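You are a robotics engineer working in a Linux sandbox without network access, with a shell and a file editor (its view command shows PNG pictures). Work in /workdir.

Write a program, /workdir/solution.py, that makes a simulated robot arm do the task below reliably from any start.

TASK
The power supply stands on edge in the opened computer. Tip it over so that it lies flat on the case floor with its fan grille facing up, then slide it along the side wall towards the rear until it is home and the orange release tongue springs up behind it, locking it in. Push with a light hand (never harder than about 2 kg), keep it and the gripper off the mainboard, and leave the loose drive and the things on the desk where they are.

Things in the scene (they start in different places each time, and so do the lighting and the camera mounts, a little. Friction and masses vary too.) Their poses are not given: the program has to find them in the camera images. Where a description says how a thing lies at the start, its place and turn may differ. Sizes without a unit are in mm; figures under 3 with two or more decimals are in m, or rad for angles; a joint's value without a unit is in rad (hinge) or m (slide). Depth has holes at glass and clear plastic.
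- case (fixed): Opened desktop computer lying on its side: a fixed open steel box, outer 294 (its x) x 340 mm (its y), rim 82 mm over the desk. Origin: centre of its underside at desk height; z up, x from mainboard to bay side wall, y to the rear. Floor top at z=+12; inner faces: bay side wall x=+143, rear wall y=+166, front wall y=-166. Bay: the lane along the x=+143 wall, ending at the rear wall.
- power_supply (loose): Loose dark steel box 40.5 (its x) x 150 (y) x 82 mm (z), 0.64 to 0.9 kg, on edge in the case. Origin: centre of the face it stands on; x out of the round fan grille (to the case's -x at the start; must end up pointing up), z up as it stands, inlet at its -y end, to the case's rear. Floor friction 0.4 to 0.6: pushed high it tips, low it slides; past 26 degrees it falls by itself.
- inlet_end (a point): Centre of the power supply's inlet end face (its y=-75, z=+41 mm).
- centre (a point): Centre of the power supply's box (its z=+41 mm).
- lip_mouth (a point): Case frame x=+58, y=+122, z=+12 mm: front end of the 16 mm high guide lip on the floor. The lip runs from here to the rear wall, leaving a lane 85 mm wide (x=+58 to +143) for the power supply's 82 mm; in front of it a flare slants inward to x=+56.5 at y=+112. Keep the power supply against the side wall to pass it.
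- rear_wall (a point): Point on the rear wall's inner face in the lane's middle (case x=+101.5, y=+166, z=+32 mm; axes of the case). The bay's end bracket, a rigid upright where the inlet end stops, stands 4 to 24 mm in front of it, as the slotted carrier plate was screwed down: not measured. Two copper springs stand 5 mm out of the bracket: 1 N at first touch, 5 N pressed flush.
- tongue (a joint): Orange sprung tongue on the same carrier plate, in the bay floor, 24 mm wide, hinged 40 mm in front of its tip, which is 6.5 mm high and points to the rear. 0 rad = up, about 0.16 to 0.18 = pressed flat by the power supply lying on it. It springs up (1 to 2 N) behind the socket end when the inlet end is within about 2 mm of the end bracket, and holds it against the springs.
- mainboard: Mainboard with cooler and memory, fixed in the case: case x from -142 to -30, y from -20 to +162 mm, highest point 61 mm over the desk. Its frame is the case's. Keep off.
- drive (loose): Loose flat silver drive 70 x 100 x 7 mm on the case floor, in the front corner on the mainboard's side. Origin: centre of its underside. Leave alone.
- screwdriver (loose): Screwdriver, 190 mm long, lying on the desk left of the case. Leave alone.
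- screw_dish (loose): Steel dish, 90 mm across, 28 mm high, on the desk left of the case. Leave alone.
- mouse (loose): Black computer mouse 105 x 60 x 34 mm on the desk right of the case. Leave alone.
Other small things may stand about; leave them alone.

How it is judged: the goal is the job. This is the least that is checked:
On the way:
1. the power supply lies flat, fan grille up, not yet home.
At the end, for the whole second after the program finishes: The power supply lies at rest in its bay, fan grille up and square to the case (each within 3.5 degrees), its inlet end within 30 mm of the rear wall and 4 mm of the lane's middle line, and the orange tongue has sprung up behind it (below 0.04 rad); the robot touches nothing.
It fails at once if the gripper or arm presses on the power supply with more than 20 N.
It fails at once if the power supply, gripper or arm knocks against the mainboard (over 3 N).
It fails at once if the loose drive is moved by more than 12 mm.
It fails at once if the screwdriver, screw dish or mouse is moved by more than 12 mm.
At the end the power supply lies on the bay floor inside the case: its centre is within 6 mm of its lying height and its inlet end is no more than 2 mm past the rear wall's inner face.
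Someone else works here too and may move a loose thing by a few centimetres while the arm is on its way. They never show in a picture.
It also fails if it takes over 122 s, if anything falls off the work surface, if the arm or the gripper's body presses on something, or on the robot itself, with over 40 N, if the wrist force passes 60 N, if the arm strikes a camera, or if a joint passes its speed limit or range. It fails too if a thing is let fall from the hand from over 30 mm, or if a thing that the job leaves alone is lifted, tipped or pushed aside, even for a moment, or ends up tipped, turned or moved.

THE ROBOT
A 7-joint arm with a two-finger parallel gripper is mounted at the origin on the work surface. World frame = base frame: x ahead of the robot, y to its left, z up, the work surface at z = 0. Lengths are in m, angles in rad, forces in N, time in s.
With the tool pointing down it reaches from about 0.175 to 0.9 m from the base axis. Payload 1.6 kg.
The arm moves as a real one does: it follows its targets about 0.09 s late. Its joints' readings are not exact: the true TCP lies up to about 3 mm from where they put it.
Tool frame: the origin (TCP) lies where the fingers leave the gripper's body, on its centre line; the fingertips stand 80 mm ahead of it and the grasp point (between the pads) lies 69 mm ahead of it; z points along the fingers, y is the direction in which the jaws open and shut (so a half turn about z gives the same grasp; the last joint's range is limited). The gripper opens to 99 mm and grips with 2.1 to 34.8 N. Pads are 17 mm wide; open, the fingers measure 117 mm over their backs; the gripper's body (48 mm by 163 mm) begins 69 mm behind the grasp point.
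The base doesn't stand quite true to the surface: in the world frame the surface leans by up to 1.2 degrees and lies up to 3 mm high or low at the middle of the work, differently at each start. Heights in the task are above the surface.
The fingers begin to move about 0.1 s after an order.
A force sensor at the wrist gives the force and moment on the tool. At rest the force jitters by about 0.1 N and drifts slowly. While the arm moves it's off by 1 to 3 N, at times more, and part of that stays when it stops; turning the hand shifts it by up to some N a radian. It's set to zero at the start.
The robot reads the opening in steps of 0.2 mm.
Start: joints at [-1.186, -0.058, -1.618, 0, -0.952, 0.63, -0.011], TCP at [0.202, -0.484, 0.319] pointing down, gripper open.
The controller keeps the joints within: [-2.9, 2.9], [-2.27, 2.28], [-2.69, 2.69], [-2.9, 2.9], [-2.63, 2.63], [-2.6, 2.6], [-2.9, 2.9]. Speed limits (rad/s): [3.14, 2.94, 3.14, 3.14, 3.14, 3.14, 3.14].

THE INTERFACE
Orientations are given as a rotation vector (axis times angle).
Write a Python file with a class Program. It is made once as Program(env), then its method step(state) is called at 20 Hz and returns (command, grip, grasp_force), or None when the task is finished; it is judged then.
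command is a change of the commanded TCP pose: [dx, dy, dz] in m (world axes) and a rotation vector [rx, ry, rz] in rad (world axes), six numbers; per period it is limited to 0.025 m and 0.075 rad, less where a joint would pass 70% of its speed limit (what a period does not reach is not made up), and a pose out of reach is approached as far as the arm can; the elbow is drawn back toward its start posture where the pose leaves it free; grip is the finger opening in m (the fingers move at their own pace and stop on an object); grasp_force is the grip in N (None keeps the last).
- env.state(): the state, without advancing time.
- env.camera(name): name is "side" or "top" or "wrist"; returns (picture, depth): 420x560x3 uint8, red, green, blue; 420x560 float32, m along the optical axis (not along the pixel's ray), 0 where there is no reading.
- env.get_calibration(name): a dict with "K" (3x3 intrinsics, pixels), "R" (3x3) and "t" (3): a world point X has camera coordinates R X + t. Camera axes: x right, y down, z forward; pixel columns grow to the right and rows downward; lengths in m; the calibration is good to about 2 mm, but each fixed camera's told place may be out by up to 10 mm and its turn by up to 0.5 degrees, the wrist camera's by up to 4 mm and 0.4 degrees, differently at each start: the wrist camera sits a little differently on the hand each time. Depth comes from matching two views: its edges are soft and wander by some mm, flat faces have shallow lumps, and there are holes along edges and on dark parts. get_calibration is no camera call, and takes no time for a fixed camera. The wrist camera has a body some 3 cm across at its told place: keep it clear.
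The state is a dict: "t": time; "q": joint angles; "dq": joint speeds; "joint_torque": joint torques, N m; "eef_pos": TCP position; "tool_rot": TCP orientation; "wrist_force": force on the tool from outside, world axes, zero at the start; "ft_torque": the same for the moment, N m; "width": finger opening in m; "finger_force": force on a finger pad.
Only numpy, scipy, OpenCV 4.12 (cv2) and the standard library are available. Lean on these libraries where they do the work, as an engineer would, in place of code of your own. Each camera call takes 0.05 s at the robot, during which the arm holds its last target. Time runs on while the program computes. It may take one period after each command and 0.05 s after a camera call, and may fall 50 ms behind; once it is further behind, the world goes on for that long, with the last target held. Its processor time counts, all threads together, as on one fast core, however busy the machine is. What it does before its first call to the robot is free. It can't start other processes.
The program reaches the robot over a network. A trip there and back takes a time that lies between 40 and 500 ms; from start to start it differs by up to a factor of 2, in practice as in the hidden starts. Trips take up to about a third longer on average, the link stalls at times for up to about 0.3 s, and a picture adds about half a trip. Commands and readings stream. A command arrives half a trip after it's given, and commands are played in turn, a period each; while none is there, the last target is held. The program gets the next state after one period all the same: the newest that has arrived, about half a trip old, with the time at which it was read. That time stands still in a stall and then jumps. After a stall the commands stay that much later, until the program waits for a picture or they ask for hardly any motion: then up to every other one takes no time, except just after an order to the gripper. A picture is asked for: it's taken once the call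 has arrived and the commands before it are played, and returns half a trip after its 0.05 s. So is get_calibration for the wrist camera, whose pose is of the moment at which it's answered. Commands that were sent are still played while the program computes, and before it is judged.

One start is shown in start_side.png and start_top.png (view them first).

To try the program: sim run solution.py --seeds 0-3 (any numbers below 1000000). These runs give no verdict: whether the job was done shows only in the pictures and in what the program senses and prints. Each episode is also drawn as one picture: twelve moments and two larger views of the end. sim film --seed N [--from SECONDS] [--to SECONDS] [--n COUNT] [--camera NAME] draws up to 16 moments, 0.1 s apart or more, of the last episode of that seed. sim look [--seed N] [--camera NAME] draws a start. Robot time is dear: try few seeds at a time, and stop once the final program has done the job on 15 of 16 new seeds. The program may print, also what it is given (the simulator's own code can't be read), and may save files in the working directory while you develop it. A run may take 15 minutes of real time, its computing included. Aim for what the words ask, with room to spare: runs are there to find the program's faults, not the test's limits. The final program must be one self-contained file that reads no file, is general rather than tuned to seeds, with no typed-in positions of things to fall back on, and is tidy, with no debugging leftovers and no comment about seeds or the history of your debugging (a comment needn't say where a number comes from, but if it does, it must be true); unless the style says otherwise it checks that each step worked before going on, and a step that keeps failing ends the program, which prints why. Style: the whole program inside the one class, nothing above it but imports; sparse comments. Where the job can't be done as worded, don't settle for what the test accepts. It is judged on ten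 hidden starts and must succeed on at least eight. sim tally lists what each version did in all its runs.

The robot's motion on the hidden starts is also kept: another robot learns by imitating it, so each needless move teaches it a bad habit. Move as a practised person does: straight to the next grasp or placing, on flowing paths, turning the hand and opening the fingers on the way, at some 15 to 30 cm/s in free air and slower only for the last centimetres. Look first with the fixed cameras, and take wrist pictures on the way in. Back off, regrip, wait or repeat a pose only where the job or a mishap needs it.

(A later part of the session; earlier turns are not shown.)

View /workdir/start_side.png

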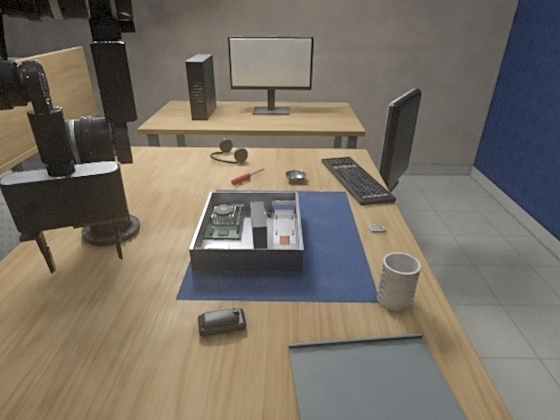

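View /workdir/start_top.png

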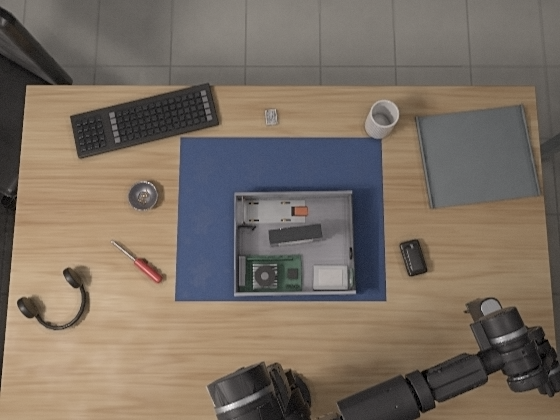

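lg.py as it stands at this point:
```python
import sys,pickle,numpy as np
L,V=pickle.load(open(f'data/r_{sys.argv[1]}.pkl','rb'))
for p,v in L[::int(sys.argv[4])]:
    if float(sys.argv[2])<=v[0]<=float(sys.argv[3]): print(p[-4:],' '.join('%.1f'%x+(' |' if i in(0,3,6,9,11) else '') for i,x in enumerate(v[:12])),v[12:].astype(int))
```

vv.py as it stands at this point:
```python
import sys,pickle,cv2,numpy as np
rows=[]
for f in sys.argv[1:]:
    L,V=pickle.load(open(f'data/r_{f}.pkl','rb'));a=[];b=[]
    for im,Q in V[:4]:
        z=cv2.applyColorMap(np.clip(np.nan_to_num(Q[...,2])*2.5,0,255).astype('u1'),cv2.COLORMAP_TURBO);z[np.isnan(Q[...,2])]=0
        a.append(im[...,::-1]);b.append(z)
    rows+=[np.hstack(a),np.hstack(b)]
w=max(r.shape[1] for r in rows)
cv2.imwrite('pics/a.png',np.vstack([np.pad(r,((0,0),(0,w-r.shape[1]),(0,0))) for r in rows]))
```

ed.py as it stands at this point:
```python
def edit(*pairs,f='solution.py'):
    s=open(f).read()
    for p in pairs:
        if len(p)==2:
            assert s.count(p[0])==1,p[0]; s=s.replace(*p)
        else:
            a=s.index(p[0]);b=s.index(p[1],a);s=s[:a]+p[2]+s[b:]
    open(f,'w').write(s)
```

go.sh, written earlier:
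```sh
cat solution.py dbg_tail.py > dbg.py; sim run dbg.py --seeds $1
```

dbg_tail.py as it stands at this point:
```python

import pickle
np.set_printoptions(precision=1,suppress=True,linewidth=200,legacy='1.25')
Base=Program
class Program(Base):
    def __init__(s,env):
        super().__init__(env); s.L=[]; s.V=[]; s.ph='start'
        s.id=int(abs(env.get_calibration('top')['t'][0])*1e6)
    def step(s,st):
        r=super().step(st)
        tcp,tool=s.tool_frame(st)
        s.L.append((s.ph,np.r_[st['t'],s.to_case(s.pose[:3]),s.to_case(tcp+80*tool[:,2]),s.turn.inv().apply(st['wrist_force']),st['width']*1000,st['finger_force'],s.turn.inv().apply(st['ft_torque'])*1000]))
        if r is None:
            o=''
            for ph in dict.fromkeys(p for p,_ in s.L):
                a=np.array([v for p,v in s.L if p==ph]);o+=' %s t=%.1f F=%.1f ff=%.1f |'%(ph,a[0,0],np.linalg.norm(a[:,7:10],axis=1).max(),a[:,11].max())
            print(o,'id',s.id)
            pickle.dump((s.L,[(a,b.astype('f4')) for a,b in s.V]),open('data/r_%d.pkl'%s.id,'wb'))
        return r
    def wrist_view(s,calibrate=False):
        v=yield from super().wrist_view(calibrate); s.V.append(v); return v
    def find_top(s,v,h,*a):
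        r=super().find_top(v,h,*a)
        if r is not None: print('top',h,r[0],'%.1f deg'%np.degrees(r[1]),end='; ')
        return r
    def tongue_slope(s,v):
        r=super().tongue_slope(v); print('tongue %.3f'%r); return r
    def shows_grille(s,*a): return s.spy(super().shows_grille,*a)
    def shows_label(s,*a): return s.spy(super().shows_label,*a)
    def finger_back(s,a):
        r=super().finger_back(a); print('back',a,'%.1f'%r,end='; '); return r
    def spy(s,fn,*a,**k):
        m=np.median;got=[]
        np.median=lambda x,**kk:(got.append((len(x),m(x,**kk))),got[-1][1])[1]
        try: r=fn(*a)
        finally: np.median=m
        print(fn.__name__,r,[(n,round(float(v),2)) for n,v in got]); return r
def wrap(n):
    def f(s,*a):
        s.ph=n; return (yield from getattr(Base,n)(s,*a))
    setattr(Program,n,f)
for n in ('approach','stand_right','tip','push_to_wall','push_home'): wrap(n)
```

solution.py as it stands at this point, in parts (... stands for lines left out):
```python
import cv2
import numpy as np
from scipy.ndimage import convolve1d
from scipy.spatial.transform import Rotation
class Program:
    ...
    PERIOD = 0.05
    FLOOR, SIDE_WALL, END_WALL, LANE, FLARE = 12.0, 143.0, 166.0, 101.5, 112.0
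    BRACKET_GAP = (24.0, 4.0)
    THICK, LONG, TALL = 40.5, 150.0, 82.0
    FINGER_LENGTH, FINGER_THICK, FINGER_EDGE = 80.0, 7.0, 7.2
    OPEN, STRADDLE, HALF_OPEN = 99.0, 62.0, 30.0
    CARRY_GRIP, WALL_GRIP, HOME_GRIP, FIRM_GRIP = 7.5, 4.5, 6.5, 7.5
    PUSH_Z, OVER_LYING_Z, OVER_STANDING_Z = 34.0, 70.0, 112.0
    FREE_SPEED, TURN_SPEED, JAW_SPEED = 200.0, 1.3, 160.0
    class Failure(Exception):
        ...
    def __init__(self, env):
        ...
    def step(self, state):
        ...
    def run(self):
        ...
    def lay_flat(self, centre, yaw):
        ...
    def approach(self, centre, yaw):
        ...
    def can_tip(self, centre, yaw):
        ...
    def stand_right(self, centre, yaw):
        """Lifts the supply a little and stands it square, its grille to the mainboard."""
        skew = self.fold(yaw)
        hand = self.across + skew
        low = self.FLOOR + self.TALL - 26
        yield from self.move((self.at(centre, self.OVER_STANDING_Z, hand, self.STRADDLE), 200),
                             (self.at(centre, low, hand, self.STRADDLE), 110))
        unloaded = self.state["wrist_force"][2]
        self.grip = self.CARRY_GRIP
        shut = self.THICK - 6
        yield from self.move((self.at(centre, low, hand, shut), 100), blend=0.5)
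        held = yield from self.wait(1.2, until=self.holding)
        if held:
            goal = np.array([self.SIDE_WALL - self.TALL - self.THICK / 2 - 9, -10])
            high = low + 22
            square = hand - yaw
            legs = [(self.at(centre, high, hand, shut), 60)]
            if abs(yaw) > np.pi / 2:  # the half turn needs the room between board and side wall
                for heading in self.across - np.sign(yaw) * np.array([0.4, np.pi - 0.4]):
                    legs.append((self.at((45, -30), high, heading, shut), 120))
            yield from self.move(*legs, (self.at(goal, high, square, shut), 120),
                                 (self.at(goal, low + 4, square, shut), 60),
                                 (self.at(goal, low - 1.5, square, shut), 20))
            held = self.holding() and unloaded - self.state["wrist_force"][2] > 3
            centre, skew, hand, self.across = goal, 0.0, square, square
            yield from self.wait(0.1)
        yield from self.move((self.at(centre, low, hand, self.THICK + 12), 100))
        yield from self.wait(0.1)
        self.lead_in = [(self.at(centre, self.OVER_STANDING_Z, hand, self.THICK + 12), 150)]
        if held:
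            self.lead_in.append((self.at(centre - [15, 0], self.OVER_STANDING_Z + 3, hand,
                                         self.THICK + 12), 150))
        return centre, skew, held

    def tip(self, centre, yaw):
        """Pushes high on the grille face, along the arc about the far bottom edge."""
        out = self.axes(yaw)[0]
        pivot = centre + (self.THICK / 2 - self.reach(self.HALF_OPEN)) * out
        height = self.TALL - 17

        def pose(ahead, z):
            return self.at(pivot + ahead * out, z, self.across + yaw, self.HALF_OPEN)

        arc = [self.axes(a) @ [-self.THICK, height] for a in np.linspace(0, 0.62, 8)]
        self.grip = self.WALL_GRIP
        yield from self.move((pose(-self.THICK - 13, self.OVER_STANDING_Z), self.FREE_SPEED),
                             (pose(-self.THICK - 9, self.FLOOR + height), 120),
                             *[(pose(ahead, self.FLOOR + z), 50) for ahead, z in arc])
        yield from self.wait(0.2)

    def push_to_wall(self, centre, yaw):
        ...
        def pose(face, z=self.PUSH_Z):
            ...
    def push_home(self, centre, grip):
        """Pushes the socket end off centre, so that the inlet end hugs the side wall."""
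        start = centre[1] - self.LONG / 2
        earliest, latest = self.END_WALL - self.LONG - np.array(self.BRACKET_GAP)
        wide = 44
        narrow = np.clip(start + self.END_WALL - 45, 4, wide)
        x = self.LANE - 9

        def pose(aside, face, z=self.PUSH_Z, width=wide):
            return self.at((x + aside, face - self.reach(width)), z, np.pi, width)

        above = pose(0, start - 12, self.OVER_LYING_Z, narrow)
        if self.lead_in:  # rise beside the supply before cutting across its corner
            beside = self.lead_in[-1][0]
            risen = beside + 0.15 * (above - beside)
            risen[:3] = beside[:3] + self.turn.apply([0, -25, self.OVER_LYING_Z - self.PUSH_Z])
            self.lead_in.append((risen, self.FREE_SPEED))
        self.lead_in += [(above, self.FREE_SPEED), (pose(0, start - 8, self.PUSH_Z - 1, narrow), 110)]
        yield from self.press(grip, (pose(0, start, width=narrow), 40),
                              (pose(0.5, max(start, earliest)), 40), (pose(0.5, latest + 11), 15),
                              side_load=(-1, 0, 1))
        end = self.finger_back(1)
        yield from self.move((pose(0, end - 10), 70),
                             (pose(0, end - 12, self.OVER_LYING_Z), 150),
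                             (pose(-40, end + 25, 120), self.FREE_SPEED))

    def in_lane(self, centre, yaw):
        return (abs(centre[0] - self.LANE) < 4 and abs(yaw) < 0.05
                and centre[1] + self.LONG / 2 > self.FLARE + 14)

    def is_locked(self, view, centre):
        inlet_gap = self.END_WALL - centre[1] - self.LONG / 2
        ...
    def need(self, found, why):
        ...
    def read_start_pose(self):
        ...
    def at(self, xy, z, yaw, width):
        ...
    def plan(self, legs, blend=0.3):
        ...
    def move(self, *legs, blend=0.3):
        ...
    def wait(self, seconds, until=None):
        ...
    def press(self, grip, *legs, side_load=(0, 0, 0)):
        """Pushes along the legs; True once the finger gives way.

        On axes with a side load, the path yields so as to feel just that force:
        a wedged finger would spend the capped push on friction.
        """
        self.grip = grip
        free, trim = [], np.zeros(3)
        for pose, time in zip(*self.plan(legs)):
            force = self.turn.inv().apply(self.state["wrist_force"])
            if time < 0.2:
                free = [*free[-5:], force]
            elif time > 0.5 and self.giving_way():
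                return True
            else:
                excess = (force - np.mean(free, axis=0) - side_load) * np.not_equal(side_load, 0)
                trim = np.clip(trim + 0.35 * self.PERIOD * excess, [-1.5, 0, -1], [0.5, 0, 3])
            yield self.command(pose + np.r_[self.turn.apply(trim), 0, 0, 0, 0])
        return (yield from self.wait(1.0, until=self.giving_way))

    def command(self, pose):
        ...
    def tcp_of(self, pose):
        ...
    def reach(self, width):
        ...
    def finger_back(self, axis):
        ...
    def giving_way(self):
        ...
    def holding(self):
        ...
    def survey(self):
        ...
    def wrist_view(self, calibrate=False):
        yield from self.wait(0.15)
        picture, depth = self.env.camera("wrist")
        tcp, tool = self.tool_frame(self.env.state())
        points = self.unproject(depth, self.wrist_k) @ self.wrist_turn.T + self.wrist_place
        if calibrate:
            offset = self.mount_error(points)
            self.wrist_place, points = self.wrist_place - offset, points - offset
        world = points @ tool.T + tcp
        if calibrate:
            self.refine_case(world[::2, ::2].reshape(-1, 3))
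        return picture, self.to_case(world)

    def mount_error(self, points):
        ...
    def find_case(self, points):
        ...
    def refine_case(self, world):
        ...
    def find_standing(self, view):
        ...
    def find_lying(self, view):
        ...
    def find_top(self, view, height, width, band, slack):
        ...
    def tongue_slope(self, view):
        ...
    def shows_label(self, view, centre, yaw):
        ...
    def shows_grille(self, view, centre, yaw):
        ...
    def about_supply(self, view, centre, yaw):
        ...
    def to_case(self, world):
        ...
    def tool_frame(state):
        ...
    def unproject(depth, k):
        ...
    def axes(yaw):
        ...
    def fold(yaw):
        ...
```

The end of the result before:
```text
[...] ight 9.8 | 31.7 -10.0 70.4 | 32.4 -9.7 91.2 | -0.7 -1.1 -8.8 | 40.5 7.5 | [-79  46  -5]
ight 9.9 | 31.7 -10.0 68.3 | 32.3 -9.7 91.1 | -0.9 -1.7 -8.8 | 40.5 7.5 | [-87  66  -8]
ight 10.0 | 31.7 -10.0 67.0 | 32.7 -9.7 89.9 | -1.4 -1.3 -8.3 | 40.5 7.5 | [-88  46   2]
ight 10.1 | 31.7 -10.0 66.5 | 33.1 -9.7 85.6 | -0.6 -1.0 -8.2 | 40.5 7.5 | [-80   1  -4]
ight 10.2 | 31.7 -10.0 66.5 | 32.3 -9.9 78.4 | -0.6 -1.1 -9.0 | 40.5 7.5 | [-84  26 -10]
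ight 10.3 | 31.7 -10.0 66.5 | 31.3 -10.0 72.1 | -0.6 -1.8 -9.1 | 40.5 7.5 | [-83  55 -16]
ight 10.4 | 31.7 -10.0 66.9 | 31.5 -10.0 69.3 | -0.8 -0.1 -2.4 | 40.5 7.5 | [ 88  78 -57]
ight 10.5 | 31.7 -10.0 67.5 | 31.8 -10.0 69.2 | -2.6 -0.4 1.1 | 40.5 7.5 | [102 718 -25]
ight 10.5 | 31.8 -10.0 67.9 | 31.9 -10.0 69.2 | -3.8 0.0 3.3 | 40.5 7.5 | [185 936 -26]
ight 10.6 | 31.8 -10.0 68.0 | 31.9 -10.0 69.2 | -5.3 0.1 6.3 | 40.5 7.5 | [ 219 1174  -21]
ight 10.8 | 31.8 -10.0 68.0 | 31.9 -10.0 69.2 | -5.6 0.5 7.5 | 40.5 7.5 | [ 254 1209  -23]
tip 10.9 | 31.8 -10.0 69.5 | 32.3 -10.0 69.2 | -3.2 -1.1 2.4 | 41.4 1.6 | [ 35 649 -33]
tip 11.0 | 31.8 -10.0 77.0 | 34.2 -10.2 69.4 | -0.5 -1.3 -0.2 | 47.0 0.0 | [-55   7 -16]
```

```bash
cd /workdir; python3 lg.py 17344 11.4 16 2; echo; python3 lg.py 21658 5.5 8.7 2; python3 vv.py 3395 3315; python3 - <<'E'
import pickle,numpy as np,cv2
np.set_printoptions(precision=1,suppress=True)
L,V=pickle.load(open('data/r_6677.pkl','rb'));Q=V[1][1].reshape(-1,3)
q=Q[(Q[:,0]<-20)&(Q[:,0]>-130)&(Q[:,2]>28)&(Q[:,2]<65)&(abs(Q[:,1])<130)]
d=np.linalg.norm(q[:,:2]-[45,-30],axis=1);print(np.c_[q,d][np.argsort(d)[:150:10]])
for f in (3395,3315,17344):
    L,V=pickle.load(open(f'data/r_{f}.pkl','rb'));P=V[2][1];x,y,z=np.moveaxis(P,-1,0)
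    m=cv2.morphologyEx(np.uint8((abs(z-52.5)<4)&(abs(x)<139)&(abs(y)<163)),cv2.MORPH_OPEN,np.ones((3,3)))
    n,l,st,_=cv2.connectedComponentsWithStats(m)
    for b in range(1,n):
        if st[b,4]>200: print(f,st[b],cv2.minAreaRect(P[l==b,:2]),np.median(z[l==b]))
E
```

View /workdir/pics/a.png

```text
home 11.4 | 92.5 -113.7 34.0 | 90.8 -115.3 70.4 | 0.5 0.6 0.7 | 37.4 0.0 | [-28  -7  12]
home 11.5 | 92.5 -109.9 33.8 | 94.5 -119.7 65.6 | 0.2 -0.2 -0.2 | 37.8 0.0 | [-37 -14   7]
home 11.6 | 92.6 -105.9 33.9 | 95.6 -120.3 56.6 | 0.8 0.2 -0.1 | 38.0 0.0 | [-15  -3   2]
home 11.7 | 92.6 -101.9 33.9 | 93.8 -119.1 45.0 | -0.1 0.5 0.4 | 38.0 0.0 | [-14   8  -2]
home 11.8 | 92.7 -97.9 33.9 | 92.1 -116.9 36.1 | -0.1 -0.4 -0.2 | 38.0 0.0 | [-11   7  -8]
home 11.9 | 92.8 -93.9 33.8 | 91.9 -113.4 33.2 | 0.2 -0.1 0.1 | 38.0 0.0 | [-7 -9  1]
home 12.0 | 92.8 -89.9 33.8 | 92.1 -110.3 33.4 | 0.0 0.0 0.3 | 38.2 0.0 | [-2 -3 -7]
home 12.1 | 92.9 -85.9 33.7 | 92.4 -108.2 33.9 | -1.4 -3.6 -2.2 | 38.2 1.8 | [-688  248   46]
home 12.2 | 92.9 -81.9 33.6 | 92.3 -102.4 34.4 | -1.4 -4.0 -1.6 | 38.5 1.9 | [-726  323   55]
home 12.3 | 92.9 -77.9 33.5 | 92.3 -99.7 34.5 | -2.3 -4.6 -1.4 | 38.7 2.1 | [-796  383   60]
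home 12.4 | 92.9 -73.9 33.4 | 92.2 -94.4 34.3 | -2.8 -4.2 -1.3 | 39.1 2.2 | [-811  481   77]
home 12.5 | 92.8 -69.9 33.3 | 92.2 -90.0 34.1 | -2.5 -5.0 -1.5 | 39.6 2.2 | [-832  491   72]
home 12.6 | 92.8 -65.9 33.2 | 92.1 -86.1 34.0 | -2.9 -5.1 -1.1 | 39.8 2.3 | [-855  492   71]
home 12.7 | 92.8 -61.9 33.2 | 92.1 -82.1 33.9 | -2.2 -4.9 -0.9 | 40.3 2.3 | [-843  479   80]
home 12.8 | 92.8 -57.9 33.1 | 92.0 -78.4 33.8 | -2.8 -4.3 -1.0 | 40.5 2.3 | [-832  469   81]
home 12.9 | 92.7 -53.9 33.0 | 92.0 -75.5 33.8 | -3.0 -4.0 -1.0 | 40.7 2.2 | [-827  450   72]
home 13.0 | 92.7 -49.9 33.0 | 91.9 -72.8 33.7 | -2.2 -4.9 -0.7 | 41.0 2.3 | [-846  448   70]
home 13.1 | 92.7 -45.9 33.0 | 91.9 -66.5 33.7 | -2.5 -5.0 -0.1 | 41.4 2.5 | [-889  445   78]
home 13.2 | 92.7 -41.9 33.0 | 91.8 -63.2 33.7 | -2.5 -5.2 0.0 | 41.9 2.6 | [-899  456   81]
home 13.3 | 92.6 -38.4 33.0 | 91.7 -58.3 33.6 | -2.6 -5.0 -0.1 | 42.1 2.6 | [-911  462   80]
home 13.4 | 92.6 -36.0 33.0 | 91.7 -55.0 33.6 | -2.8 -5.5 0.3 | 42.5 2.8 | [-931  464   78]
home 13.4 | 92.5 -34.3 33.0 | 91.7 -53.3 33.6 | -3.1 -5.5 0.2 | 42.5 2.7 | [-914  474   69]
home 13.6 | 92.5 -32.8 33.0 | 91.6 -46.3 33.6 | -2.7 -5.9 0.7 | 43.2 2.7 | [-948  476   89]
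home 13.7 | 92.4 -31.3 33.0 | 91.5 -42.5 33.5 | -3.0 -5.5 0.2 | 43.4 2.7 | [-925  477   86]
home 13.8 | 92.3 -29.8 33.0 | 91.5 -39.3 33.5 | -2.7 -5.9 0.3 | 43.6 2.7 | [-932  472   73]
home 13.9 | 92.3 -28.3 33.0 | 91.5 -37.1 33.5 | -2.6 -5.2 0.6 | 43.9 2.7 | [-931  469   77]
home 13.9 | 92.2 -26.8 33.0 | 91.5 -36.7 33.5 | -2.5 -5.3 0.4 | 43.9 2.7 | [-936  460   84]
home 14.0 | 92.2 -25.3 33.0 | 91.5 -35.1 33.5 | -2.7 -5.3 0.2 | 43.9 2.7 | [-918  444   81]
home 14.2 | 92.1 -23.8 33.0 | 91.4 -32.3 33.5 | -2.6 -5.1 0.2 | 43.9 2.6 | [-895  426   72]
home 14.3 | 92.1 -22.3 33.0 | 91.4 -30.9 33.5 | -2.3 -4.9 -0.2 | 43.9 2.6 | [-898  413   74]
home 14.4 | 92.0 -20.8 33.0 | 91.4 -29.4 33.6 | -2.2 -5.2 0.1 | 43.9 2.5 | [-888  402   71]
home 14.5 | 92.0 -19.3 33.0 | 91.4 -27.9 33.5 | -2.4 -4.5 -0.5 | 43.9 2.2 | [-774  397   60]
home 14.6 | 91.9 -17.8 33.0 | 91.3 -26.4 33.5 | -2.4 -4.2 -0.0 | 43.9 2.2 | [-785  370   63]
home 14.7 | 91.9 -16.3 33.0 | 91.3 -25.4 33.5 | -1.9 -6.3 -0.1 | 43.9 3.1 | [-1094   337    60]
home 14.7 | 91.9 -14.8 33.0 | 91.3 -24.8 33.5 | -2.0 -6.6 0.0 | 43.9 3.3 | [-1157   320    56]
home 14.9 | 91.9 -13.3 33.0 | 91.3 -22.9 33.5 | -1.8 -8.0 -0.8 | 43.9 4.0 | [-1428   289    55]
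home 15.0 | 91.8 -11.8 33.0 | 91.2 -21.8 33.6 | -1.7 -9.6 0.3 | 43.9 4.8 | [-1678   273    38]
home 15.1 | 91.8 -10.3 33.0 | 91.2 -21.1 33.6 | -1.9 -13.0 1.3 | 43.6 6.5 | [-2240   263    49]
home 15.2 | 91.8 -11.0 33.0 | 91.2 -19.9 33.6 | -1.5 -12.9 0.9 | 41.4 6.5 | [-2220   249    47]
home 15.3 | 91.9 -14.5 33.2 | 91.2 -18.4 33.6 | -1.5 -12.9 1.1 | 38.5 6.5 | [-2222   211    31]
home 15.4 | 92.2 -20.8 33.5 | 91.2 -17.2 33.6 | -1.4 -12.9 1.1 | 36.0 6.5 | [-2232   214    31]
home 15.5 | 92.4 -27.2 35.4 | 91.2 -16.1 33.6 | -1.5 -13.2 1.1 | 33.8 6.5 | [-2234   217    33]
home 15.6 | 92.5 -31.0 43.1 | 91.1 -14.6 33.6 | -1.5 -12.6 0.9 | 30.8 6.5 | [-2207   206    37]
home 15.7 | 92.1 -32.1 56.6 | 91.2 -15.7 33.6 | -2.3 -12.4 0.3 | 33.1 6.5 | [-2220   406    63]
home 15.8 | 88.7 -29.5 71.1 | 91.4 -20.1 33.7 | -2.1 -3.2 -1.0 | 41.4 1.5 | [-618  325   52]
home 15.9 | 80.3 -22.0 85.0 | 92.9 -22.0 34.5 | 0.5 1.2 -0.1 | 43.4 0.0 | [ 23 -24   0]

ight 5.6 | 34.4 9.9 68.0 | 33.7 9.8 67.7 | -0.2 -0.1 -0.2 | 62.1 0.0 | [-1  0  5]
ight 5.7 | 34.4 9.9 68.0 | 34.1 9.7 67.7 | -0.4 0.1 0.2 | 61.9 0.0 | [-4 -6  4]
ight 5.8 | 34.4 9.9 68.0 | 34.2 9.6 68.0 | -0.5 0.2 0.0 | 61.0 0.0 | [-1 -1  3]
ight 5.9 | 34.4 9.9 68.0 | 34.4 9.7 68.1 | -0.0 0.0 0.2 | 58.0 0.0 | [-10  -6   5]
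ight 5.9 | 34.4 9.9 68.0 | 34.5 9.7 68.2 | -0.4 0.0 -0.1 | 54.7 0.0 | [-6 -5  3]
ight 6.1 | 34.4 9.9 68.0 | 34.6 9.7 68.3 | -0.4 -0.1 -0.0 | 45.0 0.0 | [-11 -11   1]
ight 6.2 | 34.4 9.9 68.0 | 34.4 9.8 68.3 | -3.9 2.2 2.4 | 40.5 1.7 | [350 640   1]
ight 6.3 | 34.4 9.9 68.6 | 34.3 9.9 68.3 | -1.5 0.4 0.5 | 40.5 7.5 | [ 27 114 -10]
ight 6.4 | 34.4 9.9 71.6 | 34.3 9.9 68.3 | -1.6 0.4 1.0 | 40.5 7.5 | [ 29 145 -11]
ight 6.5 | 34.4 9.9 77.0 | 34.4 9.9 68.3 | -1.6 0.3 1.7 | 40.5 7.5 | [ 28 188  -3]
ight 6.5 | 34.4 9.8 82.9 | 34.4 9.9 68.3 | -1.8 0.3 2.0 | 40.5 7.5 | [ 36 208  -5]
ight 6.7 | 34.2 8.4 87.7 | 34.4 9.9 68.3 | -2.2 0.4 2.4 | 40.5 7.5 | [ 33 241  -5]
ight 6.8 | 33.6 3.8 89.7 | 34.4 9.9 68.3 | -0.8 -0.0 -1.9 | 40.5 7.5 | [-6  3 -9]
ight 6.8 | 32.7 -2.7 89.9 | 34.0 9.9 68.6 | 0.1 -0.1 -8.7 | 40.5 7.5 | [ -27 -114    6]
ight 6.9 | 32.0 -7.8 88.4 | 32.4 10.2 72.0 | -0.9 0.4 -8.4 | 40.5 7.5 | [14 77  6]
ight 7.0 | 31.8 -9.8 84.1 | 33.6 10.0 79.2 | 0.0 0.2 -7.9 | 40.5 7.5 | [-3 -5 -6]
ight 7.2 | 31.8 -10.0 78.3 | 34.9 9.3 86.8 | -0.2 1.3 -7.0 | 40.5 7.5 | [ 62 -24  -4]
ight 7.3 | 31.8 -10.0 73.3 | 34.7 5.2 90.7 | -0.1 -0.2 -7.4 | 40.5 7.5 | [ 63 -11   1]
ight 7.4 | 31.8 -10.0 70.2 | 33.7 -1.0 91.1 | -0.9 -0.1 -6.9 | 40.5 7.5 | [-5  4 -1]
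ight 7.5 | 31.8 -10.0 68.2 | 32.2 -6.8 90.0 | -0.3 -0.9 -6.5 | 40.5 7.5 | [-60  77  17]
ight 7.5 | 31.8 -10.0 66.9 | 32.5 -9.4 87.6 | -0.3 -0.8 -7.1 | 40.5 7.5 | [-65  -4  13]
ight 7.7 | 31.7 -10.0 66.5 | 32.6 -10.1 81.4 | -0.6 -0.5 -7.0 | 40.5 7.5 | [-13 -27   0]
ight 7.8 | 31.8 -10.0 66.5 | 31.4 -9.8 74.2 | -0.3 -0.4 -7.5 | 40.5 7.5 | [ 5 18 -3]
ight 7.9 | 31.8 -10.0 66.5 | 31.1 -9.8 70.0 | -0.4 0.1 -7.9 | 40.5 7.5 | [-4 18  0]
ight 7.9 | 31.7 -10.0 66.9 | 31.4 -9.9 68.5 | -0.6 -1.4 -5.9 | 40.5 7.5 | [-136   95   33]
ight 8.0 | 31.8 -10.0 67.5 | 31.6 -9.9 68.4 | -2.0 1.3 2.2 | 40.5 7.5 | [276 604  35]
ight 8.2 | 31.7 -10.0 67.9 | 31.6 -9.9 68.4 | -3.9 2.1 6.2 | 40.5 7.5 | [364 929  46]
ight 8.2 | 31.7 -10.0 68.0 | 31.7 -9.9 68.4 | -4.3 2.2 7.0 | 40.5 7.5 | [405 982  64]
ight 8.3 | 31.7 -10.0 68.0 | 31.7 -9.9 68.4 | -4.1 2.2 7.2 | 40.5 7.5 | [416 987  60]
tip 8.5 | 31.7 -10.0 69.5 | 31.9 -10.0 68.3 | -1.5 0.5 0.3 | 41.2 0.5 | [105 235  -9]
tip 8.6 | 31.7 -10.0 77.0 | 33.4 -10.5 68.5 | 0.3 0.1 0.3 | 45.0 0.0 | [-10 -22  -1]
tip 8.7 | 31.7 -10.0 90.5 | 33.5 -10.6 68.5 | -0.1 0.0 0.0 | 50.6 0.0 | [-2 -7  7]
[[-20.1 -60.3  47.1  71.8]
 [-25.9 -68.3  35.6  80.6]
 [-33.1 -74.6  51.7  89.9]
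 [-40.3   2.6  40.3  91.3]
 [-41.2   0.5  34.2  91.5]
 [-41.4   0.4  41.3  91.6]
 [-40.4   3.3  44.1  91.6]
 [-40.8   2.4  43.4  91.7]
 [-40.9   2.5  34.4  91.9]
 [-38.8   7.9  46.3  91.9]
 [-34.7 -75.9  28.3  92. ]
 [-40.8   3.4  38.8  92.1]
 [-41.2   2.5  30.5  92.2]
 [-40.5   4.7  40.6  92.2]
 [-43.   -2.   29.2  92.3]]
3395 [  0 111  28 112 889] ((91.84022521972656, 153.35484313964844), (8.569234848022461, 72.43026733398438), 87.54796600341797) 51.68942
3315 [   95    96   155   118 12495] ((98.92677307128906, 51.32293701171875), (75.0634765625, 103.12910461425781), 0.06103547662496567) 49.69179
3315 [  0 120  29  99 989] ((90.35040283203125, 151.0041046142578), (9.378188133239746, 64.33155059814453), 88.61911010742188) 52.353596
3315 [ 76 165  19  32 251] ((82.96659088134766, 104.64446258544922), (10.759172439575195, 21.867380142211914), 57.79773712158203) 49.339077
3315 [ 40 171  48  44 661] ((75.49868774414062, 121.65143585205078), (31.694616317749023, 23.770490646362305), 75.56684875488281) 49.248432
3315 [462 311  13  39 258] ((-31.48460578918457, -161.1197509765625), (33.40718460083008, 3.381178617477417), 0.31711968779563904) 52.317123
17344 [    0   100   255   124 28235] ((97.41082763671875, 83.9637222290039), (79.82532501220703, 158.02296447753906), 0.02132827416062355) 51.350163
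17344 [472 314  16  40 249] ((-31.214181900024414, -160.3752899169922), (5.207510948181152, 35.879154205322266), 89.97566986083984) 52.4318
17344 [173 370  31  15 280] ((-71.20565032958984, 61.505088806152344), (24.760414123535156, 13.289725303649902), 76.80447387695312) 50.47872
```

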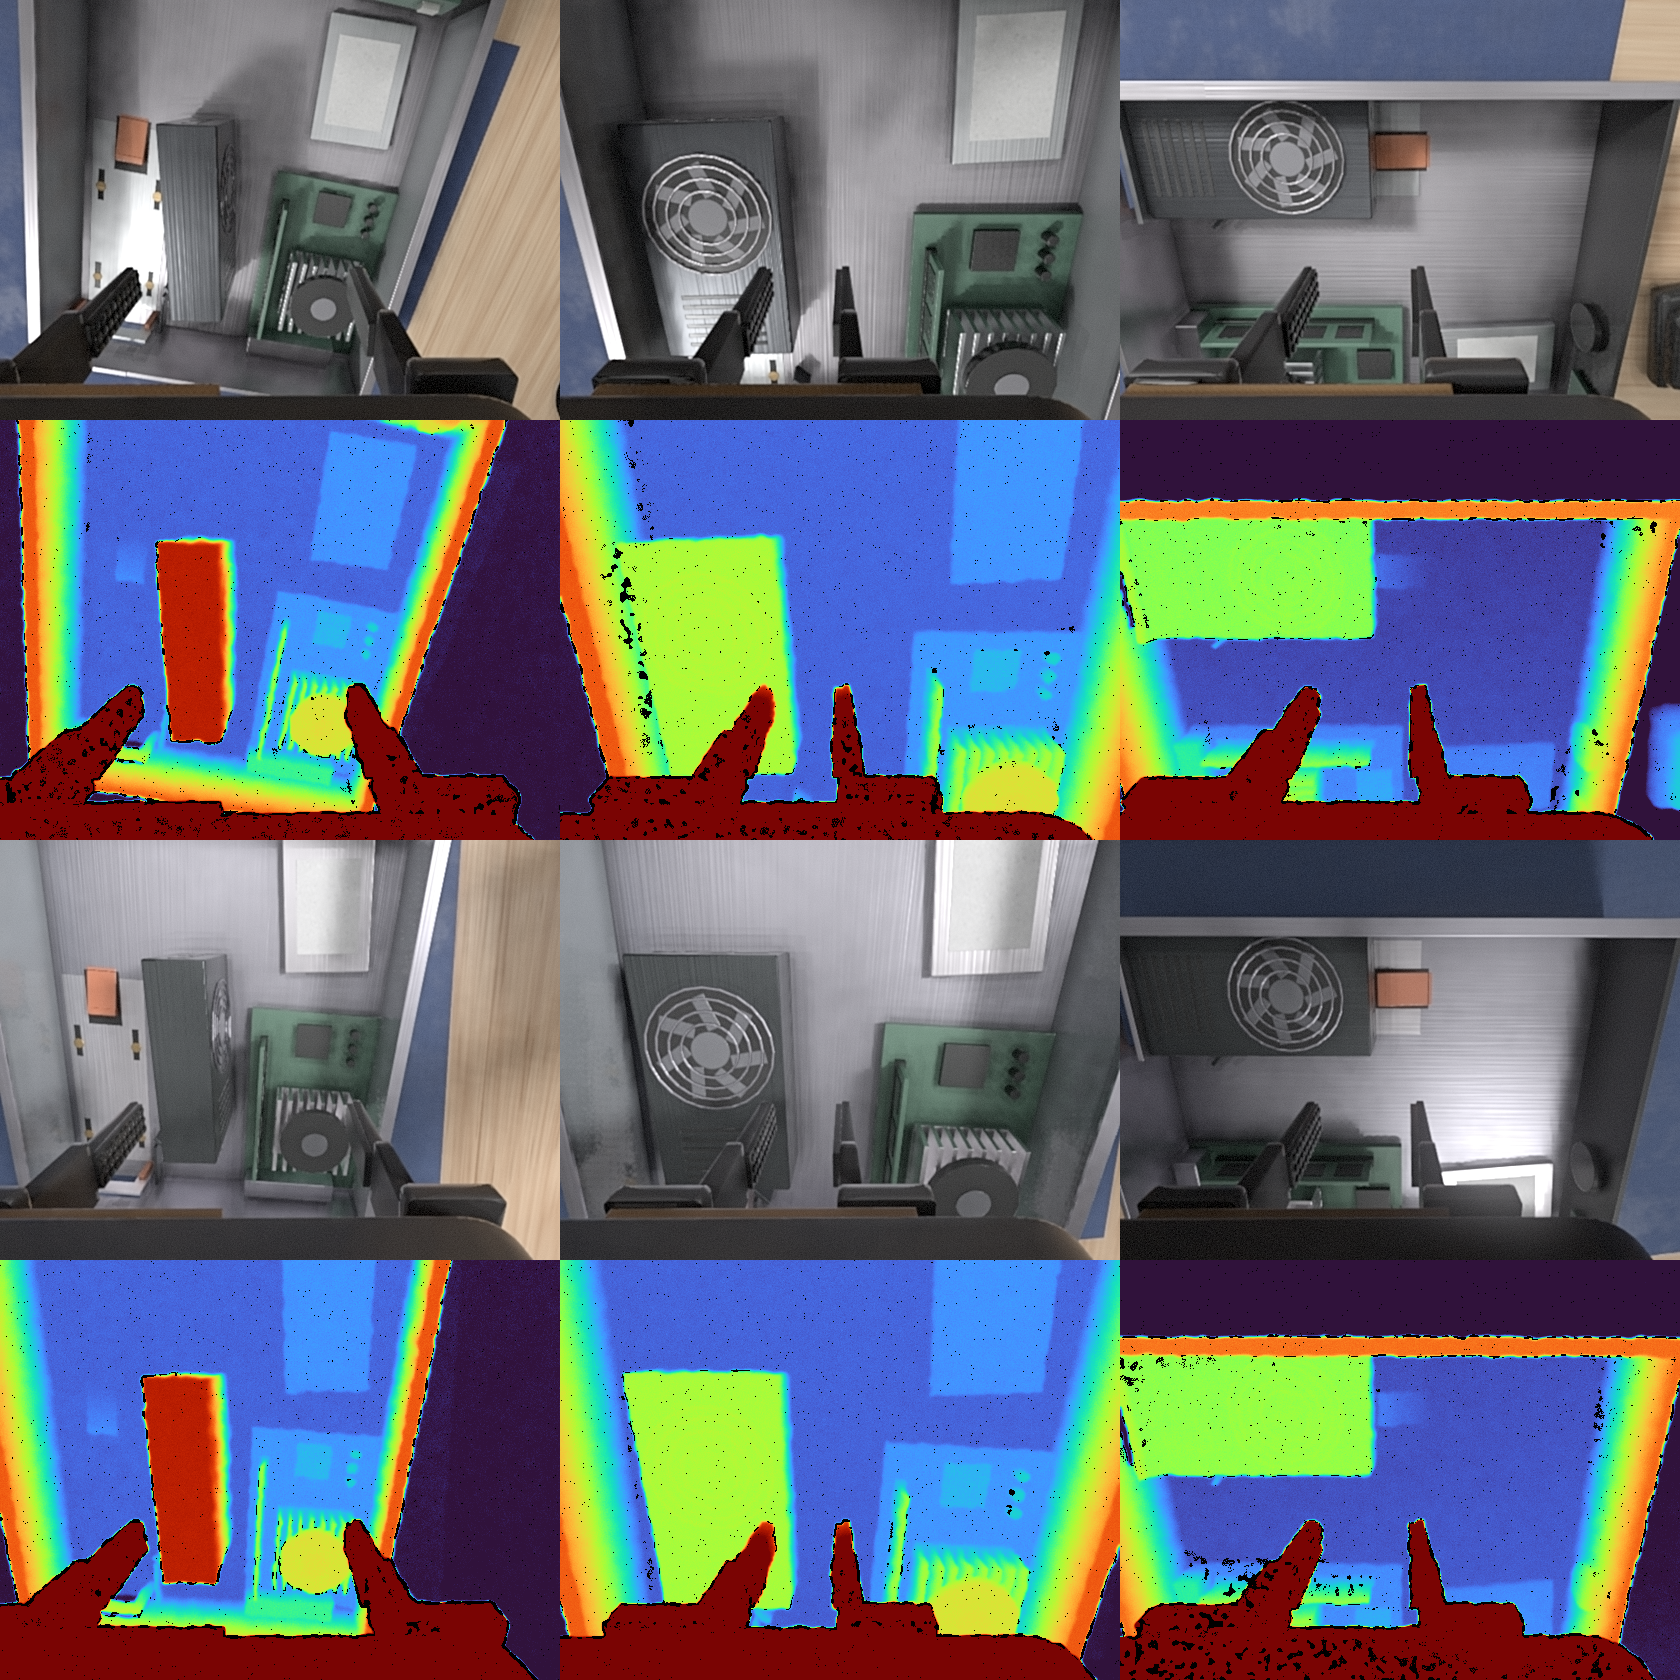

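```bash
cd /workdir; python3 - <<'E'
import pickle,numpy as np
np.set_printoptions(precision=2,suppress=True,linewidth=200)
for f in (17344,21658,3315,3395):
    L,V=pickle.load(open(f'data/r_{f}.pkl','rb'));a=np.array([v for p,v in L]);i=np.linalg.norm(a[:,7:10],axis=1).argmax()
    print(f);print(a[i-4:i+4,:12]);print(a[-3:,:7])
    for im,P in V:
        x,y,z=np.moveaxis(P,-1,0);print('floor %.1f'%np.median(z[(x>-20)&(x<125)&(y>-145)&(y<100)&(z<22)]),end=' ')
    print()
E
```

```text
17344
[[  9.55  43.21  -5.1   34.    43.21  -5.33  34.41  -9.06   1.99   4.9   23.17   4.63]
 [  9.6   39.89  -5.15  34.08  44.05  -5.32  34.4   -8.91   1.55   5.2   21.6    4.63]
 [  9.62  36.31  -5.53  34.63  44.3   -5.32  34.4   -9.14   1.8    5.14  21.15   4.64]
 [  9.62  33.17  -6.76  36.4   44.3   -5.32  34.4   -9.14   1.8    5.14  21.15   4.64]
 [  9.77  30.92  -9.26  39.99  43.87  -5.33  34.42 -13.02   2.31  10.12  21.82   6.79]
 [  9.82  29.63 -13.13  45.56  43.78  -5.34  34.45 -13.02   2.53   8.16  22.05   6.71]
 [  9.87  29.21 -18.05  52.45  43.46  -5.34  34.46 -13.12   2.93   8.1   22.72   6.72]
 [  9.92  29.55 -23.41  59.24  43.15  -5.35  34.47 -12.92   2.88   8.12  23.4    6.71]]
[[ 16.46  52.5    3.79 120.    72.   -12.85 100.38]
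 [ 16.52  52.5    3.79 120.    65.03  -6.29 109.28]
 [ 16.57  52.5    3.79 120.    60.78  -2.   115.23]]
floor 12.0 floor 11.8 floor 11.4 
21658
[[ 13.63  39.89  -2.44  34.08  43.17  -1.75  33.65  -9.14   0.62   3.47  20.93   4.59]
 [ 13.68  36.31  -2.83  34.63  43.77  -1.74  33.64  -8.81   0.78   3.65  19.8    4.59]
 [ 13.73  33.17  -4.05  36.4   44.12  -1.74  33.64  -9.07   0.91   3.86  19.12   4.59]
 [ 13.79  30.92  -6.55  39.99  43.88  -1.71  33.62 -13.07  -0.25   6.91  19.57   6.71]
 [ 13.84  29.63 -10.42  45.56  42.9   -1.73  33.65 -13.32   0.1    9.07  21.37   6.8 ]
 [ 13.88  29.21 -15.34  52.45  42.85  -1.72  33.67 -12.86  -0.22   7.62  21.6    6.7 ]
 [ 13.9   29.55 -20.73  59.24  42.77  -1.72  33.71 -12.7   -0.37   5.48  21.82   6.62]
 [ 13.95  30.62 -26.04  64.61  42.25  -1.72  33.69 -12.97  -0.86   7.47  22.72   6.69]]
[[ 19.99  52.5   -3.96 120.    71.18 -20.97  99.78]
 [ 20.05  52.5   -3.96 120.    64.99 -15.25 107.77]
 [ 20.1   52.5   -3.96 120.    60.59 -10.99 114.12]]
floor 12.0 floor 11.8 floor 10.5 
3315
[[  9.72  39.85  21.48  34.08  43.1   20.39  34.12  -9.17   0.93   2.6   21.6    4.56]
 [  9.77  36.27  21.09  34.65  43.97  20.41  34.11  -9.28   0.78   2.81  19.8    4.56]
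 [  9.82  33.14  19.85  36.43  44.7   20.42  34.1   -8.9    0.48   3.09  18.45   4.57]
 [  9.86  30.9   17.34  40.05  44.76  20.39  34.08 -13.26   1.47   6.71  18.22   6.69]
 [  9.91  29.62  13.46  45.64  44.06  20.4   34.12 -13.38   0.87   7.23  19.57   6.71]
 [  9.96  29.21   8.52  52.53  43.95  20.39  34.14 -12.99   1.24   5.92  19.8    6.65]
 [  9.99  29.55   3.09  59.32  43.77  20.38  34.16 -13.01   2.06   5.57  20.25   6.63]
 [ 10.04  30.63  -2.31  64.67  43.15  20.38  34.14 -13.18   1.94   6.76  21.37   6.67]]
[[ 15.44  52.5   -4.44 120.    80.26 -29.2   88.46]
 [ 15.47  52.5   -4.44 120.    76.7  -25.91  93.15]
 [ 15.53  52.5   -4.44 120.    71.17 -20.84 100.13]]
floor 12.0 floor 11.8 floor 9.5 
3395
[[ 13.25  36.31  -4.35  34.63  42.22  -3.53  33.54  -9.13  -0.44   0.69  22.5    4.51]
 [ 13.29  33.17  -5.58  36.4   42.85  -3.52  33.54  -9.29  -0.57   0.82  21.15   4.51]
 [ 13.34  30.92  -8.07  39.99  43.45  -3.52  33.53  -9.19  -0.27   1.17  20.03   4.51]
 [ 13.39  29.63 -11.94  45.56  43.85  -3.51  33.53  -9.09  -0.21   0.7   19.12   4.52]
 [ 13.54  29.21 -16.86  52.45  42.61  -3.5   33.49 -13.65  -1.14   3.89  21.6    6.66]
 [ 13.57  29.55 -22.24  59.24  42.55  -3.5   33.5  -13.08  -1.13   4.15  21.82   6.61]
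 [ 13.62  30.62 -27.53  64.61  42.42  -3.49  33.52 -12.82  -2.09   2.78  22.05   6.55]
 [ 13.67  32.45 -32.53  67.96  41.86  -3.5   33.49 -12.59  -1.93   4.4   23.17   6.59]]
[[ 19.8   52.5   -3.41 120.    90.62 -37.74  66.76]
 [ 19.85  52.5   -3.41 120.    88.51 -36.12  74.87]
 [ 19.9   52.5   -3.41 120.    84.96 -32.96  82.44]]
floor 12.0 floor 12.2 floor 7.6
```

```bash
cd /workdir; python3 - <<'E'
from ed import edit
edit(
('''        self.grip = grip
        free, trim''','''        free, trim'''),
('''            if time < 0.2:
''','''            if time > 0:
                self.grip = grip
            if time < 0.2:
'''),
('        unloaded = self.state["wrist_force"][2]\n',''),
(' and unloaded - self.state["wrist_force"][2] > 3',''),
('low - 1.5','low - 0.3'),
('''square, square
            yield from self.wait(0.1)
''','''square, square
'''),
('''        yield from self.move((pose(0, end - 10), 70),''','    def in_lane','''        yield from self.move((pose(0, end - 12), 70),
                             (pose(0, end - 14, self.OVER_LYING_Z), 150),
                             (pose(-40, end + 35, 120), self.FREE_SPEED), blend=0.4)

'''),
('''        yield from self.wait(0.15)
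        picture''','        points = self.unproject','''        yield from self.wait(0.25)
        for _ in range(3):
            picture, depth = self.env.camera("wrist")
            state = self.env.state()
            if np.abs(state["dq"]).max() < 0.05:  # else picture and pose would not match
                break
        tcp, tool = self.tool_frame(state)
'''),
('''in arc])
        yield from self.wait(0.2)''','''in arc])
        yield from self.wait(0.1)'''))
edit(("s.V.append(v); return v","""s.V.append(v)
        x,y,z=np.moveaxis(v[1],-1,0);print('[floor %.1f dq %.3f dt %.1f]'%(np.median(z[(x>-20)&(x<125)&(y>-145)&(y<100)&(z<22)]),abs(s.env.state()['dq']).max(),s.env.state()['t']-s.state['t']),end=' ');return v"""),f='dbg_tail.py')
E
sh go.sh 3,13,26,37
```

```text
seed 3: ran (22.07 s)
  peaks (forces smoothed over 0.04 s; joint_speed as a share of its limit): {'wrist_N': 13.42, 'joint_speed': 0.45}
  printed:
    top 82.0 [26.6 28.1] 10.6 deg; [floor 12.0 dq 0.006 dt 0.6] top 82.0 [23.2 20.6] 9.0 deg; shows_label False [(139, 61.0), (158, 67.0), (114, 67.0), (86, 95.0)]
    [floor 12.3 dq 0.002 dt 0.6] top 40.5 [93.4 -7.7] 2.2 deg; shows_grille True [(7107, 0.56)]
    back 0 60.5; back 1 0.4; [floor 10.5 dq 0.001 dt 0.5] top 40.5 [101.6  73.7] 0.2 deg; tongue 0.174
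    The power supply is home and the tongue is up.
     approach t=0.0 F=1.9 ff=0.0 | stand_right t=3.2 F=8.5 ff=7.5 | tip t=7.9 F=2.2 ff=7.5 | push_to_wall t=10.6 F=9.4 ff=4.5 | push_home t=12.9 F=13.8 ff=6.5 | id 3395
seed 13: ran (35.05 s)
  peaks (forces smoothed over 0.04 s; joint_speed as a share of its limit): {'wrist_N': 15.47, 'joint_speed': 0.41}
  printed:
    top 82.0 [28.8  1.9] 18.0 deg; [floor 12.0 dq 0.004 dt 0.6] top 82.0 [27.4 -2.5] 18.1 deg; shows_label True [(136, 131.0), (142, 93.0), (104, 122.0), (75, 86.0)]
    [floor 12.1 dq 0.002 dt 0.8] top 40.5 [98.3 -8.6] 6.8 deg; shows_grille True [(5940, 0.55)]
    back 0 61.3; back 1 9.8; [floor 10.9 dq 0.004 dt 0.9] top 40.5 [102.8  83.8] -0.1 deg; tongue 0.000
    back 1 9.7; [floor 12.5 dq 0.007 dt 0.7] top 40.5 [103.1  83.5] 0.5 deg; tongue 0.000
    back 1 9.7; [floor 12.0 dq 0.002 dt 0.6] top 40.5 [102.9  83.4] 0.2 deg; tongue 0.000
    Giving up: the power supply does not lock in its bay
     approach t=0.0 F=2.4 ff=0.0 | stand_right t=3.8 F=7.2 ff=7.5 | tip t=10.7 F=2.8 ff=7.5 | push_to_wall t=13.3 F=9.8 ff=4.7 | push_home t=15.9 F=15.9 ff=7.5 | id 10841
seed 26: ran (22.72 s, 0.05 s of it while the program computed)
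  peaks (forces smoothed over 0.04 s; joint_speed as a share of its limit): {'wrist_N': 13.41, 'joint_speed': 0.45}
  printed:
    top 82.0 [ 10.8 -56.4] -3.0 deg; [floor 12.0 dq 0.002 dt 0.6] top 82.0 [  7.  -57.3] -1.3 deg; shows_label False [(256, 113.0), (307, 111.0), (202, 82.0), (176, 76.0)]
    [floor 11.7 dq 0.002 dt 0.6] top 40.5 [95.  -7.2] 1.7 deg; shows_grille True [(6931, 0.52)]
    back 0 60.4; back 1 4.3; [floor 11.8 dq 0.007 dt 0.7] top 40.5 [101.9  76.7] -0.1 deg; tongue 0.168
    The power supply is home and the tongue is up.
     approach t=0.0 F=2.4 ff=0.0 | stand_right t=3.3 F=9.2 ff=7.5 | tip t=8.3 F=2.9 ff=7.5 | push_to_wall t=10.9 F=10.3 ff=4.7 | push_home t=13.3 F=13.7 ff=6.5 | id 109
seed 37: ran (24.17 s, 0.05 s of it while the program computed)
  peaks (forces smoothed over 0.04 s; joint_speed as a share of its limit): {'wrist_N': 13.36, 'joint_speed': 0.41}
  printed:
    top 82.0 [ 28.8 -69.6] 9.1 deg; [floor 12.0 dq 0.003 dt 0.4] top 82.0 [ 30.7 -66.7] 15.1 deg; shows_label True [(160, 124.0), (171, 76.0), (131, 131.0), (116, 89.0)]
    [floor 12.2 dq 0.001 dt 0.5] top 40.5 [98.5 -8.6] 4.6 deg; shows_grille True [(5891, 0.53)]
    back 0 61.6; back 1 2.6; [floor 11.9 dq 0.003 dt 0.5] top 40.5 [103.3  74.6] 0.2 deg; tongue 0.163
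    The power supply is home and the tongue is up.
     approach t=0.0 F=2.4 ff=0.0 | stand_right t=3.7 F=7.8 ff=7.5 | tip t=10.4 F=3.5 ff=1.8 | push_to_wall t=13.1 F=10.2 ff=4.7 | push_home t=15.2 F=14.2 ff=6.5 | id 24717
seed 3 drawn, picture: /workdir/pics/film_24_3.png
seed 13 drawn, picture: /workdir/pics/film_24_13.png
seed 26 drawn, picture: /workdir/pics/film_24_26.png
seed 37 drawn, picture: /workdir/pics/film_24_37.png
4 run
```

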